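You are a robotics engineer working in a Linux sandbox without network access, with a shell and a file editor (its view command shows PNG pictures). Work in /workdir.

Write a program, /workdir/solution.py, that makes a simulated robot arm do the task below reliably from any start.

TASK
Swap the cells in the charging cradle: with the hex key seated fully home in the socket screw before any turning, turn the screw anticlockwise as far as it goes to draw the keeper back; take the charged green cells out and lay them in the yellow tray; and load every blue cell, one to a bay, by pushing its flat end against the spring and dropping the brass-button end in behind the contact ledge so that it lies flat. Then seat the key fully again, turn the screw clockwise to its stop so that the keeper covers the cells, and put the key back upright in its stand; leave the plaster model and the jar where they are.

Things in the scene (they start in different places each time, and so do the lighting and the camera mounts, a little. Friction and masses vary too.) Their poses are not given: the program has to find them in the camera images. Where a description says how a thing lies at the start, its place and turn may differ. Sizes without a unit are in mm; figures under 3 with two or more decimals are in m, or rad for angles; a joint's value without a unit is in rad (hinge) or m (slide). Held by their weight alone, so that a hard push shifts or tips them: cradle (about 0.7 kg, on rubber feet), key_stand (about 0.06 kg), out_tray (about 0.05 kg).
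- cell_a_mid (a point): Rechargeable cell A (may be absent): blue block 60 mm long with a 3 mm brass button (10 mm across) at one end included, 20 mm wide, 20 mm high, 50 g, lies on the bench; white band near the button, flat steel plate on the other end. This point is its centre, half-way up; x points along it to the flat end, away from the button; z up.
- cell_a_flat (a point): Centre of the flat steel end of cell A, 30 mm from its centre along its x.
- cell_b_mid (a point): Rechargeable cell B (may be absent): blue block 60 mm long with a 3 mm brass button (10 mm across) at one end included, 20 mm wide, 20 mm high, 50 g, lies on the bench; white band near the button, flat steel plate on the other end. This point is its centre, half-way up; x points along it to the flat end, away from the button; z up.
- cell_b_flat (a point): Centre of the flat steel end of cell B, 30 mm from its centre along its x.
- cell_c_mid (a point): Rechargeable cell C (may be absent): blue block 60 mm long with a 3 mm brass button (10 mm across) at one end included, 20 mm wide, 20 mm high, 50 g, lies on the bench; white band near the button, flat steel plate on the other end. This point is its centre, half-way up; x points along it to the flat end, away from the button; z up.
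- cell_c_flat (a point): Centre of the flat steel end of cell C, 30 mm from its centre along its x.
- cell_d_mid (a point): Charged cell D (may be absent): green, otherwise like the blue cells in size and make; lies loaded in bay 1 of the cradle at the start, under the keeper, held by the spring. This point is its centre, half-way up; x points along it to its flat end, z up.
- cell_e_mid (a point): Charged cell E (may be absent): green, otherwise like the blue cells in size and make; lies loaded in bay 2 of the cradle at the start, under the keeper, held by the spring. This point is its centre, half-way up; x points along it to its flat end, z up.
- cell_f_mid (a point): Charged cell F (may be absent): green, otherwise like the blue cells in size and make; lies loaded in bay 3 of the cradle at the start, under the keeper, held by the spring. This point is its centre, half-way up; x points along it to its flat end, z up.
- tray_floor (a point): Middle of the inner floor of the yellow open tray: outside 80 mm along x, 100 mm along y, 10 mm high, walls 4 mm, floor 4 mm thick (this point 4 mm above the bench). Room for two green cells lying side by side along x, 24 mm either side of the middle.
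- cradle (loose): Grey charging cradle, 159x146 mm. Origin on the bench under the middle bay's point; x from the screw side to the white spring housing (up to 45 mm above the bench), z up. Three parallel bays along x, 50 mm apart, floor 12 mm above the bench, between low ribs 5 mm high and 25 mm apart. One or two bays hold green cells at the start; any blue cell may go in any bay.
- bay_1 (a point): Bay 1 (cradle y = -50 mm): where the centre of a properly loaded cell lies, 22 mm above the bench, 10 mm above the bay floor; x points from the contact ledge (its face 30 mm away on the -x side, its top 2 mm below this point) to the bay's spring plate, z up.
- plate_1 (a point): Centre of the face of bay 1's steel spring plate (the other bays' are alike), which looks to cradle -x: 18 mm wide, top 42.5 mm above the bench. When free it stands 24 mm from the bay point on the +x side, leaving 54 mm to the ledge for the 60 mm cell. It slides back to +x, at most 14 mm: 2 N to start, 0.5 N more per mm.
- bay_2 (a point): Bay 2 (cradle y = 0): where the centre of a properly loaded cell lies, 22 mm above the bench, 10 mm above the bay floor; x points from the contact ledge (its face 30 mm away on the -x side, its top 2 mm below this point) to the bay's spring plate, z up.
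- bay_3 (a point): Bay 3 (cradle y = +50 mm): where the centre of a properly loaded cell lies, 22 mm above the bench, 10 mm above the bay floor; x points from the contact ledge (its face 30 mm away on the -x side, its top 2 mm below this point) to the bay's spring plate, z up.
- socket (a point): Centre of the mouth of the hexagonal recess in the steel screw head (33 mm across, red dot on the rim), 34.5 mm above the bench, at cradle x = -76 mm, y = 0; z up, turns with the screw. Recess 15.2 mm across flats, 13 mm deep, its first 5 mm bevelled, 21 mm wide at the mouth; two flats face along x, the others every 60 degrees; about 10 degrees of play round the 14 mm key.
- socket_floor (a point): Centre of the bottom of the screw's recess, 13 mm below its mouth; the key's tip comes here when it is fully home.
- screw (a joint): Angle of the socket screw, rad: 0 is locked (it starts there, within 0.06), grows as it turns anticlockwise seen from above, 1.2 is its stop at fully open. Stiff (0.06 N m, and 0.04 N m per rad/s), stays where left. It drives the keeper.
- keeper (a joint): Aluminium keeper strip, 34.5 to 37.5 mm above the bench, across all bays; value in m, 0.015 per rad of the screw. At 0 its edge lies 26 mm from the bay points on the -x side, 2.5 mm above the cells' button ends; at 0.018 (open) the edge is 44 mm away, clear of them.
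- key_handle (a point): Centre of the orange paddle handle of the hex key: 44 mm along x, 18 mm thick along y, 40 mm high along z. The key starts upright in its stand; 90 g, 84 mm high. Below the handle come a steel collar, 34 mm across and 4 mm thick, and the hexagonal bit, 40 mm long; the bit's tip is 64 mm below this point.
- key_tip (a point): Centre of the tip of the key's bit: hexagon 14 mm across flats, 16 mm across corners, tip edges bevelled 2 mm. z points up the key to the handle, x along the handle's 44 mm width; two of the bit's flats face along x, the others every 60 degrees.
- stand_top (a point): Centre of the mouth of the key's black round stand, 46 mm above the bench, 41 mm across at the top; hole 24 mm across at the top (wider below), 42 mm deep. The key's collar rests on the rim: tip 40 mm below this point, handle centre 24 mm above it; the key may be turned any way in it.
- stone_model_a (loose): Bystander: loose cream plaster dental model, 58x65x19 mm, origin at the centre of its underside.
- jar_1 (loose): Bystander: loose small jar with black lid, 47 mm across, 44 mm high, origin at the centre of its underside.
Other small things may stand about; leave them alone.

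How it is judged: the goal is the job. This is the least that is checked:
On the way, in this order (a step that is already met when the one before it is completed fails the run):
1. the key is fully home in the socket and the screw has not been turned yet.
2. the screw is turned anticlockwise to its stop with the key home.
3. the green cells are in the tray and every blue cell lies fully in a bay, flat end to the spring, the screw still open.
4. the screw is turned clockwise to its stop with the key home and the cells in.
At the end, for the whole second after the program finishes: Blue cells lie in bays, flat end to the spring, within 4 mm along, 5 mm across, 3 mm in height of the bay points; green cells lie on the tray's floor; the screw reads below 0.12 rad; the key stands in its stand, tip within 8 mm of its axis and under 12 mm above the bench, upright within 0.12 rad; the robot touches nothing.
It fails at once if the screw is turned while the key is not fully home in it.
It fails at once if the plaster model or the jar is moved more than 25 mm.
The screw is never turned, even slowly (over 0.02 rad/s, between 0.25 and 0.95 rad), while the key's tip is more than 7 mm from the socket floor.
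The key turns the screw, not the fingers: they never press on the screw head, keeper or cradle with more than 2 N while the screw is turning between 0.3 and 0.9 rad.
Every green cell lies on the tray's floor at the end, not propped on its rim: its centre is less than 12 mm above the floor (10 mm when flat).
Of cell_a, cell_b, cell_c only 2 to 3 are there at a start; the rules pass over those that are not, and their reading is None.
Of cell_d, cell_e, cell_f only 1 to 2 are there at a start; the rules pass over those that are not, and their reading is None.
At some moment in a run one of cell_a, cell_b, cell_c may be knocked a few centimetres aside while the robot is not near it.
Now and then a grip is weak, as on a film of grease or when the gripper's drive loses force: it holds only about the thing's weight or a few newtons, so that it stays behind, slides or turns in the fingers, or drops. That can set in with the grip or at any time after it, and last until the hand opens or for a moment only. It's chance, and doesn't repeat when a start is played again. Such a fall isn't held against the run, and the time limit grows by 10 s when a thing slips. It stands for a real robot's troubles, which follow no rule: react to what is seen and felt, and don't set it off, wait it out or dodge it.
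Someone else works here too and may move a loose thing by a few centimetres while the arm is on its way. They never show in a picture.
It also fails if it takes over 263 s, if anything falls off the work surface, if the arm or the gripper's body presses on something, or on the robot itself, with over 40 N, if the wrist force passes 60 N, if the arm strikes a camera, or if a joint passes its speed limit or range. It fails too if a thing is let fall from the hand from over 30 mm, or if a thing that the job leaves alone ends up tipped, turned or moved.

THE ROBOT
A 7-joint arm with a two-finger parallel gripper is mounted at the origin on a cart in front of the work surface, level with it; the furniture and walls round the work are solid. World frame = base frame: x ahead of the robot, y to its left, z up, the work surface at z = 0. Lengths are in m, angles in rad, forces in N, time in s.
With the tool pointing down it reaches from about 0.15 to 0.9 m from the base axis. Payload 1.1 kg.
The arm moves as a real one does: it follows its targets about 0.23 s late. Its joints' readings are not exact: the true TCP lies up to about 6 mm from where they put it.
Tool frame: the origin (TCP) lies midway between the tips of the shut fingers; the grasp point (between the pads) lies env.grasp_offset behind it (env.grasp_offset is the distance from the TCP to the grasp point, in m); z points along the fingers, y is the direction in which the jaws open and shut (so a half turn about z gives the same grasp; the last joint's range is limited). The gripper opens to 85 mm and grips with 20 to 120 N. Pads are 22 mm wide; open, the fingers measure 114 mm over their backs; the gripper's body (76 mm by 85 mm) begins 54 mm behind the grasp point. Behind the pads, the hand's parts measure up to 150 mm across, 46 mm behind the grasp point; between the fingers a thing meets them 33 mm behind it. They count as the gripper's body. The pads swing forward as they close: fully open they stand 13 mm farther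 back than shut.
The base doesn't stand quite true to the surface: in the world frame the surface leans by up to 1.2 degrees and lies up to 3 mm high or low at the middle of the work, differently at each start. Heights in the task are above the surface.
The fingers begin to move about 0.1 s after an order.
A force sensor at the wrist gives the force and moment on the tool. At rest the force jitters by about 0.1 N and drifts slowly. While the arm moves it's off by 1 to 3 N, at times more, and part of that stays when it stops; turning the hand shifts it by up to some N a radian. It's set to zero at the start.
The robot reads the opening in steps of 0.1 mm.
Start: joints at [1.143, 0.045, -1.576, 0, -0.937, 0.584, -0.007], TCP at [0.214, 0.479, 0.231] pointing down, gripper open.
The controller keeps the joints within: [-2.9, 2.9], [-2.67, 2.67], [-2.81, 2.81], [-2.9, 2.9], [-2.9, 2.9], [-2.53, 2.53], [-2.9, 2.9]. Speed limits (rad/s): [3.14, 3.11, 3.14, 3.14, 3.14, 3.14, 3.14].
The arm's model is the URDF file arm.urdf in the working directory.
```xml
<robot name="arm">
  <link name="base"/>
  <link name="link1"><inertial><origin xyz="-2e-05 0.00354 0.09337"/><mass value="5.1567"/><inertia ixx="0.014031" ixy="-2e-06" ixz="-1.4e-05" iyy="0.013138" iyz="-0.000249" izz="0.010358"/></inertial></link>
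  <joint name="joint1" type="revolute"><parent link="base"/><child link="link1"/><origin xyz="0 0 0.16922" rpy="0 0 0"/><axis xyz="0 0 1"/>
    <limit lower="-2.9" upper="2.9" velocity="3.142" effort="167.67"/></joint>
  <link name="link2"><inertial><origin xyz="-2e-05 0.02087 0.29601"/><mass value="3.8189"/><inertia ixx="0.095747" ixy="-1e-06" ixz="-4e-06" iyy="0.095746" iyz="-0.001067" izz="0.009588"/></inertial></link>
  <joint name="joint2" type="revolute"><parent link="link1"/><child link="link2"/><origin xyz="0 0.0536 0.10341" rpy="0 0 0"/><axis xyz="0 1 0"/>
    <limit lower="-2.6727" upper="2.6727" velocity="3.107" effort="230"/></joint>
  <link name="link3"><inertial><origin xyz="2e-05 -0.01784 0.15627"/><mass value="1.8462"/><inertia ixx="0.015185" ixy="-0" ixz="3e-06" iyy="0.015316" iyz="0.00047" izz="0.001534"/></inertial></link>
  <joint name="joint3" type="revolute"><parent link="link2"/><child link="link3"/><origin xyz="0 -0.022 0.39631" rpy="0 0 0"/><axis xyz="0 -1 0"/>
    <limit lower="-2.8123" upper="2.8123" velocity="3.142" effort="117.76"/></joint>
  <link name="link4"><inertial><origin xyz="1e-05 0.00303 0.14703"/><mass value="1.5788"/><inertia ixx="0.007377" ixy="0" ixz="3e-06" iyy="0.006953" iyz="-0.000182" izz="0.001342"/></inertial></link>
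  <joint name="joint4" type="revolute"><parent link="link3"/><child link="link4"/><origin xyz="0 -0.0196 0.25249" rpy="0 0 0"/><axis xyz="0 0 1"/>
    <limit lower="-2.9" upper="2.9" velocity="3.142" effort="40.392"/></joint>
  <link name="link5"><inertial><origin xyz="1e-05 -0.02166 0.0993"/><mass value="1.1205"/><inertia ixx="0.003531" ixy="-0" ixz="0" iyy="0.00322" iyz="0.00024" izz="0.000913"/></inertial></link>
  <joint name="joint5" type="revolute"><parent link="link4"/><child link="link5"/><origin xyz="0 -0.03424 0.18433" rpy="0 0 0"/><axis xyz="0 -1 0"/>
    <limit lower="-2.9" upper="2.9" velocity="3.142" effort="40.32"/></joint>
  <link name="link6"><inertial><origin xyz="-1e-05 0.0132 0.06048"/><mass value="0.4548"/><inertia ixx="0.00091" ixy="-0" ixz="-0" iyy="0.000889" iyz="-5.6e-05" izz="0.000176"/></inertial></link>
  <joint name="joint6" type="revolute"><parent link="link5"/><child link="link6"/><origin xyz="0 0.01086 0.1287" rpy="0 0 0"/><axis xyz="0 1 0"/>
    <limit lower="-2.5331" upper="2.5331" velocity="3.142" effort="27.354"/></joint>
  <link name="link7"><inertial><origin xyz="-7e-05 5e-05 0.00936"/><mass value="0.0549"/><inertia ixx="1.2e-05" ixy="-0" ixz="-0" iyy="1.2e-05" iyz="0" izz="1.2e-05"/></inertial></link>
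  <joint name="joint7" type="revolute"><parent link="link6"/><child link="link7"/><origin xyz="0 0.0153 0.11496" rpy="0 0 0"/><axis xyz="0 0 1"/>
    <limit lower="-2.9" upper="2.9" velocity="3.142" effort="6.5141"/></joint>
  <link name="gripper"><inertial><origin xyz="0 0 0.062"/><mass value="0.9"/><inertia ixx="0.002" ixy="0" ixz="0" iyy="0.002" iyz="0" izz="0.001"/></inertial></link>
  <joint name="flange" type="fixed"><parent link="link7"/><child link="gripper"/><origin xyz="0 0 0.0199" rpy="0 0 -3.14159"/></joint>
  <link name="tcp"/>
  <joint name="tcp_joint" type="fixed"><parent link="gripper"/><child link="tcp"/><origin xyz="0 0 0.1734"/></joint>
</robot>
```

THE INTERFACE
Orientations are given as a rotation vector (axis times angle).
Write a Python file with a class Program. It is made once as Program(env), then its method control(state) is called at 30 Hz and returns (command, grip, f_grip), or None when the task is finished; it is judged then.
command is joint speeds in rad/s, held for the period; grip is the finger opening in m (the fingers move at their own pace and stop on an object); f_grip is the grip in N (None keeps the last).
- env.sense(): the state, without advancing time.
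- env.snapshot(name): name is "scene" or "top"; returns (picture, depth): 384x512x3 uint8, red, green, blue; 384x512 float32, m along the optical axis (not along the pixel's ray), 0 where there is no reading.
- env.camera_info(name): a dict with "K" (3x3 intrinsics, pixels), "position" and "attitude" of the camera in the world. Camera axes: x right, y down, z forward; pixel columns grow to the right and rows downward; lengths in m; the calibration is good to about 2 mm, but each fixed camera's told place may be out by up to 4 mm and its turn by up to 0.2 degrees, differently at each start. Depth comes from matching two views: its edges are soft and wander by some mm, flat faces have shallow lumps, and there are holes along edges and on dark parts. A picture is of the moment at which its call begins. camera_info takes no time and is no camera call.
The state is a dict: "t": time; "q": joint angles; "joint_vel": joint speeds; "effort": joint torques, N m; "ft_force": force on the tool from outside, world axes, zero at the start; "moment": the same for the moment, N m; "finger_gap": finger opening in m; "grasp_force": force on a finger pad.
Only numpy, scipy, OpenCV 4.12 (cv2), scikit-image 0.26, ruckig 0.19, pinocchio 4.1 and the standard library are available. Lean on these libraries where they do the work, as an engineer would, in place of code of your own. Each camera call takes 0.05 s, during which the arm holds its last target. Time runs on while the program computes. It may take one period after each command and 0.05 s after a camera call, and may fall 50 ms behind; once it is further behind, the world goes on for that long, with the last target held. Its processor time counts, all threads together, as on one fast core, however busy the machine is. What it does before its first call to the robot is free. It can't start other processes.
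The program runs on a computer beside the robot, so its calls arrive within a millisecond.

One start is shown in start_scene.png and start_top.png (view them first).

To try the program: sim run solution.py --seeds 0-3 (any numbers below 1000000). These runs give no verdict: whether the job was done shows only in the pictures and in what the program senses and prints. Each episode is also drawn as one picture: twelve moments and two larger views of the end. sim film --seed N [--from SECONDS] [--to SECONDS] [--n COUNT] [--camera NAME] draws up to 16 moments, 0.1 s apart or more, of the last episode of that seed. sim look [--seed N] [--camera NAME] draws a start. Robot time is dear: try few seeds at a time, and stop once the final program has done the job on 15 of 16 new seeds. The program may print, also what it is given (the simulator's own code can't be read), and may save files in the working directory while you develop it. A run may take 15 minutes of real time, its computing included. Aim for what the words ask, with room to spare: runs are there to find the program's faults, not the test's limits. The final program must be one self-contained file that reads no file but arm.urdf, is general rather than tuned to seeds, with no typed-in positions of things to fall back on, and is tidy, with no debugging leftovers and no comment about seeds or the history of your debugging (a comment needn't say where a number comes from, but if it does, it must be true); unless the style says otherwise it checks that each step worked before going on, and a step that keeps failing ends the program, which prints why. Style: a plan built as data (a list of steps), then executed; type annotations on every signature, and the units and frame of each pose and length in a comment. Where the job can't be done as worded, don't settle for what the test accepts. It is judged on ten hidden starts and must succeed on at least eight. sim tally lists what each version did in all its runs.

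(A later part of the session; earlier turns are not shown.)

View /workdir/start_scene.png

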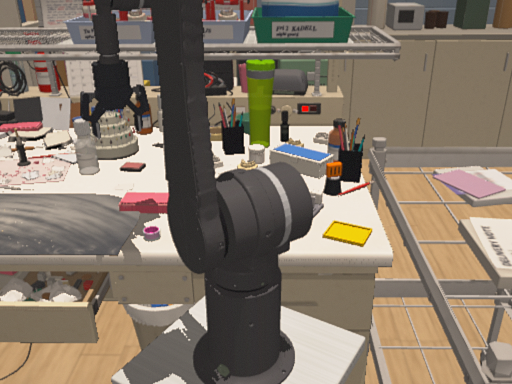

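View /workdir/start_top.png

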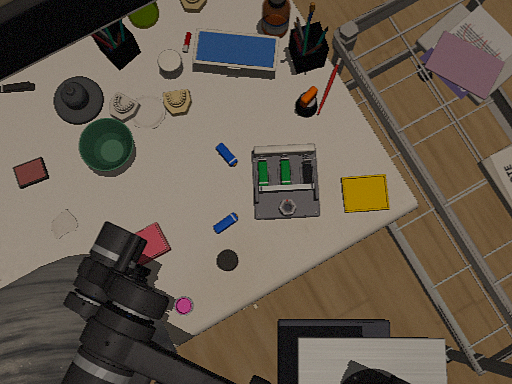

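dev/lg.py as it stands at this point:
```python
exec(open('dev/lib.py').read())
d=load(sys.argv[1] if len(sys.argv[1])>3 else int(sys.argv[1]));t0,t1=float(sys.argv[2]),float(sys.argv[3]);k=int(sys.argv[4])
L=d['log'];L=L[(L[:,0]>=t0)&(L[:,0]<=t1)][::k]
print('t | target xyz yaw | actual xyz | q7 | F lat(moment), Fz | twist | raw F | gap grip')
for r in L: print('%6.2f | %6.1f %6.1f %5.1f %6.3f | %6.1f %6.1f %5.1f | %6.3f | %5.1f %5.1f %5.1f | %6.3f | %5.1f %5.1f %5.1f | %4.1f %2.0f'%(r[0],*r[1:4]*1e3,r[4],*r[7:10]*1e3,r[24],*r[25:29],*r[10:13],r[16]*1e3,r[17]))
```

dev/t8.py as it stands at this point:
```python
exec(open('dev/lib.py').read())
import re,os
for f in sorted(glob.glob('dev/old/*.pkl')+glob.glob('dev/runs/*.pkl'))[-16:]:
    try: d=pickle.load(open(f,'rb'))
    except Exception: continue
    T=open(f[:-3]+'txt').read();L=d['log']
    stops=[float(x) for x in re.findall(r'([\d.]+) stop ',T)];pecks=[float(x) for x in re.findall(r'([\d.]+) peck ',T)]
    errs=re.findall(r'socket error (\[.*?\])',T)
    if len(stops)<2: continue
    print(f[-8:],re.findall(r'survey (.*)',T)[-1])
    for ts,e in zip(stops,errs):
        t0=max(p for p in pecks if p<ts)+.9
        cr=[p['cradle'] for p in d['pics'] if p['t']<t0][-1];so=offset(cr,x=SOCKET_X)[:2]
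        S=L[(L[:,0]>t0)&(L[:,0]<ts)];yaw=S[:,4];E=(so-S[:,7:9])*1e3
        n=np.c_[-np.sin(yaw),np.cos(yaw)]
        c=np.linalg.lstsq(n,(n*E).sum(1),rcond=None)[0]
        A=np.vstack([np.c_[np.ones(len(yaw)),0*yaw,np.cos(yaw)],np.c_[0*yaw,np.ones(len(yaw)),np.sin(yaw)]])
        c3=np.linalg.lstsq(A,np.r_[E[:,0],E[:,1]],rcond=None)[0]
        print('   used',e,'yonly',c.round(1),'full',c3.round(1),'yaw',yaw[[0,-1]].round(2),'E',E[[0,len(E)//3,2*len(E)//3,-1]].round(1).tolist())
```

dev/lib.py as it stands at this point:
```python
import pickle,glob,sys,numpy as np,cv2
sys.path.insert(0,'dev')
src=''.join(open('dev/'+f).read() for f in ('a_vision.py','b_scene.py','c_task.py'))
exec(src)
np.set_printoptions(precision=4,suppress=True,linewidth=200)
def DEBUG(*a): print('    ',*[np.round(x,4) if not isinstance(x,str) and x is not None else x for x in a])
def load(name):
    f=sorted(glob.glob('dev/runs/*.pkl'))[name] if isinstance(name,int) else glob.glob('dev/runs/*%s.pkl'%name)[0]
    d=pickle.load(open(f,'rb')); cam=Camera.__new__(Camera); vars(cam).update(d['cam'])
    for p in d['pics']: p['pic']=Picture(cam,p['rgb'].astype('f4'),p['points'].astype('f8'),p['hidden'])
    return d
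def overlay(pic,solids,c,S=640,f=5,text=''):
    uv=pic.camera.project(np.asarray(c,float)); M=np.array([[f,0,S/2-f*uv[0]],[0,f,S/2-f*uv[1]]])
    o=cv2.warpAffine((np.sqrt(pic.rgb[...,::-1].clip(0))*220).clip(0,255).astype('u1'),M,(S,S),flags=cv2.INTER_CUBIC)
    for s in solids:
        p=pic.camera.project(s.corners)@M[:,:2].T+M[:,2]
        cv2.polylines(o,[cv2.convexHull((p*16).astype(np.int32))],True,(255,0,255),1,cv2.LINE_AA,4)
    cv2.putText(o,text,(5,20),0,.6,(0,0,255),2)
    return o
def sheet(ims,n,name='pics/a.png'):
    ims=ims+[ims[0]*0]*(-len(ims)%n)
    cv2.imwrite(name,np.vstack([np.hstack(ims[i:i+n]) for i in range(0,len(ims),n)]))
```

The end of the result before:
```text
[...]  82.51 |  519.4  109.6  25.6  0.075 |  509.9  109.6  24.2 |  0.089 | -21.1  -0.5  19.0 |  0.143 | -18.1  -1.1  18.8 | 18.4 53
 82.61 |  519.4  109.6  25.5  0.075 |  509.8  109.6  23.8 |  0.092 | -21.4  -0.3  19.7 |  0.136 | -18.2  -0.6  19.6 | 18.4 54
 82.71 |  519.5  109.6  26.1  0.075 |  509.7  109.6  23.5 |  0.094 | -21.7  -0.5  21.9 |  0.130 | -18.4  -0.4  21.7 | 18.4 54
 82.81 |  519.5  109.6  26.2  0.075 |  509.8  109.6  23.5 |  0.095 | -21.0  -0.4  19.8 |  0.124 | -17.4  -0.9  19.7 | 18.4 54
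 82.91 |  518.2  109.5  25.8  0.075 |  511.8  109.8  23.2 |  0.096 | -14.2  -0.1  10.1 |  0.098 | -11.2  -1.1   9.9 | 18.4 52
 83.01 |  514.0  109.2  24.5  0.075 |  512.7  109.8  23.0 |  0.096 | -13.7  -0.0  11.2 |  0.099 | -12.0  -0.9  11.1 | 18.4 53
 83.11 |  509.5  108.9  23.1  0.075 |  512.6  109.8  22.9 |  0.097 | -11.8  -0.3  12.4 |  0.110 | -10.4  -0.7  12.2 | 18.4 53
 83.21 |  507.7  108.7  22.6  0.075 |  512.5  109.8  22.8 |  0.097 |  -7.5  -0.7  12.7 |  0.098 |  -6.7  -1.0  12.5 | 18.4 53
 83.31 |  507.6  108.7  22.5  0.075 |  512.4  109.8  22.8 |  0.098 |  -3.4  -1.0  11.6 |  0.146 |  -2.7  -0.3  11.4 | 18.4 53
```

```bash
cd /workdir && python dev/lg.py 6386 55.6 58.6 3; python - <<'E'
exec(open('dev/lib.py').read())
import re
for f in sorted(glob.glob('dev/old/*.pkl')+glob.glob('dev/runs/*.pkl'))[-22:]:
    try: d=pickle.load(open(f,'rb'))
    except Exception: continue
    T=open(f[:-3]+'txt').read();L=d['log'];o=[]
    for m in re.finditer(r'lay green.*\n.*\n\s*([\d.]+) grasp',T):
        t=float(m.group(1));S=L[(L[:,0]>t)&(L[:,0]<t+2.2)];o.append(round(S[:,27].min(),1))
    print(f[-8:],o)
E
```

```text
t | target xyz yaw | actual xyz | q7 | F lat(moment), Fz | twist | raw F | gap grip
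 55.62 |  507.0  259.6  20.0  0.145 |  507.7  259.9  20.8 |  0.323 |  -0.0  -0.0   0.1 |  0.001 |  -0.6   0.3  -0.3 | 28.8  0
 55.73 |  507.0  259.6  20.0  0.145 |  507.8  259.8  20.9 |  0.323 |  -3.2  -1.2  12.9 |  0.000 |  -3.4  -1.0  12.5 | 18.5 52
 55.83 |  507.0  259.6  20.0  0.145 |  507.8  259.8  20.9 |  0.323 |  -3.0  -1.7  12.8 | -0.024 |  -3.1  -1.3  12.5 | 18.5 52
 55.92 |  507.1  259.6  20.7  0.145 |  507.8  259.8  20.9 |  0.323 |  -2.9  -1.8  12.9 | -0.021 |  -3.3  -1.3  12.5 | 18.5 52
 56.02 |  507.3  259.7  23.2  0.145 |  507.8  259.8  20.9 |  0.323 |  -2.9  -1.6  12.9 | -0.023 |  -3.2  -1.4  12.6 | 18.5 52
 56.12 |  507.6  259.7  26.9  0.145 |  507.8  259.8  20.9 |  0.323 |  -2.9  -1.6  12.7 | -0.013 |  -3.1  -1.1  12.3 | 18.5 52
 56.23 |  507.8  259.8  30.3  0.145 |  507.8  259.8  21.0 |  0.323 |  -1.3  -0.9   9.1 | -0.010 |  -1.6  -0.7   8.7 | 18.5 51
 56.33 |  508.0  259.8  31.8  0.145 |  507.6  259.7  21.4 |  0.323 |   1.4   1.6  -4.5 | -0.013 |   1.6   1.5  -4.9 | 18.5 50
 56.42 |  508.0  259.8  32.0  0.145 |  506.1  258.9  23.6 |  0.323 |   1.6   0.5  -5.0 |  0.052 |   1.6   0.3  -5.4 | 18.5 50
 56.52 |  507.4  259.7  32.0  0.145 |  505.9  258.6  27.0 |  0.323 |   0.4  -1.8  -5.3 |  0.023 |   0.3  -1.9  -5.7 | 18.5 50
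 56.62 |  504.6  259.3  32.0  0.145 |  506.6  258.8  29.5 |  0.323 |  -0.4  -1.4  -4.9 | -0.043 |  -0.4  -1.5  -5.2 | 18.5 50
 56.73 |  501.7  258.8  32.0  0.145 |  507.0  259.0  31.2 |  0.323 |  -0.4  -1.7  -4.6 | -0.040 |  -1.1  -1.6  -5.0 | 18.5 50
 56.83 |  501.1  258.8  32.0  0.145 |  507.6  259.3  33.6 |  0.323 |  -0.2  -1.4  -4.9 | -0.041 |  -0.7  -1.6  -5.3 | 18.5 50
 56.92 |  501.1  258.8  32.3  0.145 |  506.9  259.1  34.9 |  0.324 |   1.7   0.6  -3.8 |  0.074 |   1.3   0.2  -4.1 | 18.5 50
 57.02 |  501.1  258.8  36.0  0.145 |  505.4  259.1  34.6 |  0.325 |   2.1   0.6  -4.1 |  0.111 |   1.4   0.3  -4.5 | 18.5 50
 57.12 |  501.1  258.8  42.6  0.145 |  503.9  259.0  34.5 |  0.325 |   2.4   0.2  -4.7 |  0.165 |   1.9   0.4  -5.0 | 18.5 50
 57.23 |  501.1  258.8  46.6  0.145 |  503.0  259.0  36.4 |  0.326 |   1.9  -1.1  -5.0 |  0.125 |   1.5  -1.5  -5.4 | 18.5 50
 57.33 |  501.1  258.8  47.0  0.145 |  501.6  258.5  39.9 |  0.326 |   2.2  -0.4  -5.5 |  0.151 |   0.9  -0.1  -5.8 | 18.5 50
 57.42 |  501.1  258.8  48.9  0.145 |  500.2  258.0  42.8 |  0.326 |   2.0  -0.8  -4.4 |  0.152 |   1.1  -0.2  -4.8 | 18.5 50
 57.52 |  501.1  258.8  61.1  0.145 |  499.3  257.7  44.8 |  0.327 |   4.2   0.9  -6.3 |  0.051 |   3.4   1.7  -6.7 | 18.5 50
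 57.62 |  501.1  258.8  86.2  0.145 |  499.5  257.8  48.5 |  0.327 |   1.2  -1.4  -5.6 |  0.068 |   1.0  -1.6  -6.0 | 18.5 50
 57.73 |  501.1  258.8 116.1  0.145 |  499.5  257.7  59.0 |  0.327 |   1.0  -1.4  -7.1 |  0.053 |   0.1  -2.4  -7.5 | 18.5 50
 57.83 |  501.1  258.8 143.9  0.145 |  500.2  258.0  79.0 |  0.327 |   0.8  -1.5  -6.0 |  0.033 |  -0.8  -1.6  -6.4 | 18.5 50
 57.92 |  501.1  258.8 160.7  0.145 |  501.7  258.8 105.3 |  0.327 |  -0.1  -1.6  -5.1 |  0.053 |  -1.0  -2.1  -5.4 | 18.5 50
 58.02 |  501.1  258.8 165.0  0.145 |  503.7  260.5 132.1 |  0.327 |   0.1   0.0  -0.0 |  0.002 |   1.0  -0.3  -0.4 | 18.5 50
 58.12 |  501.0  258.2 165.1  0.145 |  504.8  261.1 151.6 |  0.326 |   0.0  -0.1   1.5 | -0.006 |  -0.7   1.5   1.2 | 18.5 50
 58.23 |  499.7  250.2 165.1  0.141 |  503.4  260.3 160.2 |  0.326 |  -0.0  -0.0   0.3 | -0.017 |   0.6   0.6  -0.0 | 18.5 50
 58.33 |  496.2  228.7 165.1  0.130 |  501.4  259.0 162.9 |  0.324 |  -0.2   0.2  -0.1 | -0.022 |  -0.5   1.2  -0.5 | 18.5 50
 58.42 |  490.5  194.1 165.1  0.112 |  500.4  252.3 166.1 |  0.316 |   0.1   0.5  -0.3 |  0.002 |  -0.9   1.8  -0.7 | 18.5 50
 58.52 |  484.0  154.2 165.1  0.092 |  498.0  234.2 166.7 |  0.297 |   0.1   0.5  -1.8 | -0.006 |  -0.3   1.6  -2.2 | 18.5 50
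5027.pkl [np.float64(-1.5), np.float64(-6.0)]
0023.pkl [np.float64(-5.9)]
4319.pkl [np.float64(-6.2)]
4467.pkl [np.float64(-5.5)]
4376.pkl [np.float64(-6.7)]
4383.pkl [np.float64(-6.7)]
4443.pkl [np.float64(-1.3), np.float64(-7.2)]
4448.pkl [np.float64(-5.4), np.float64(-6.3)]
8348.pkl []
8349.pkl []
1088.pkl []
1110.pkl []
5051.pkl []
5448.pkl []
5882.pkl [np.float64(-4.9), np.float64(-1.7)]
5314.pkl [np.float64(-6.5), np.float64(-6.9)]
3462.pkl [np.float64(-8.4), np.float64(-6.8)]
3637.pkl [np.float64(-8.0)]
6386.pkl [np.float64(-7.3)]
6664.pkl [np.float64(-5.4)]
```

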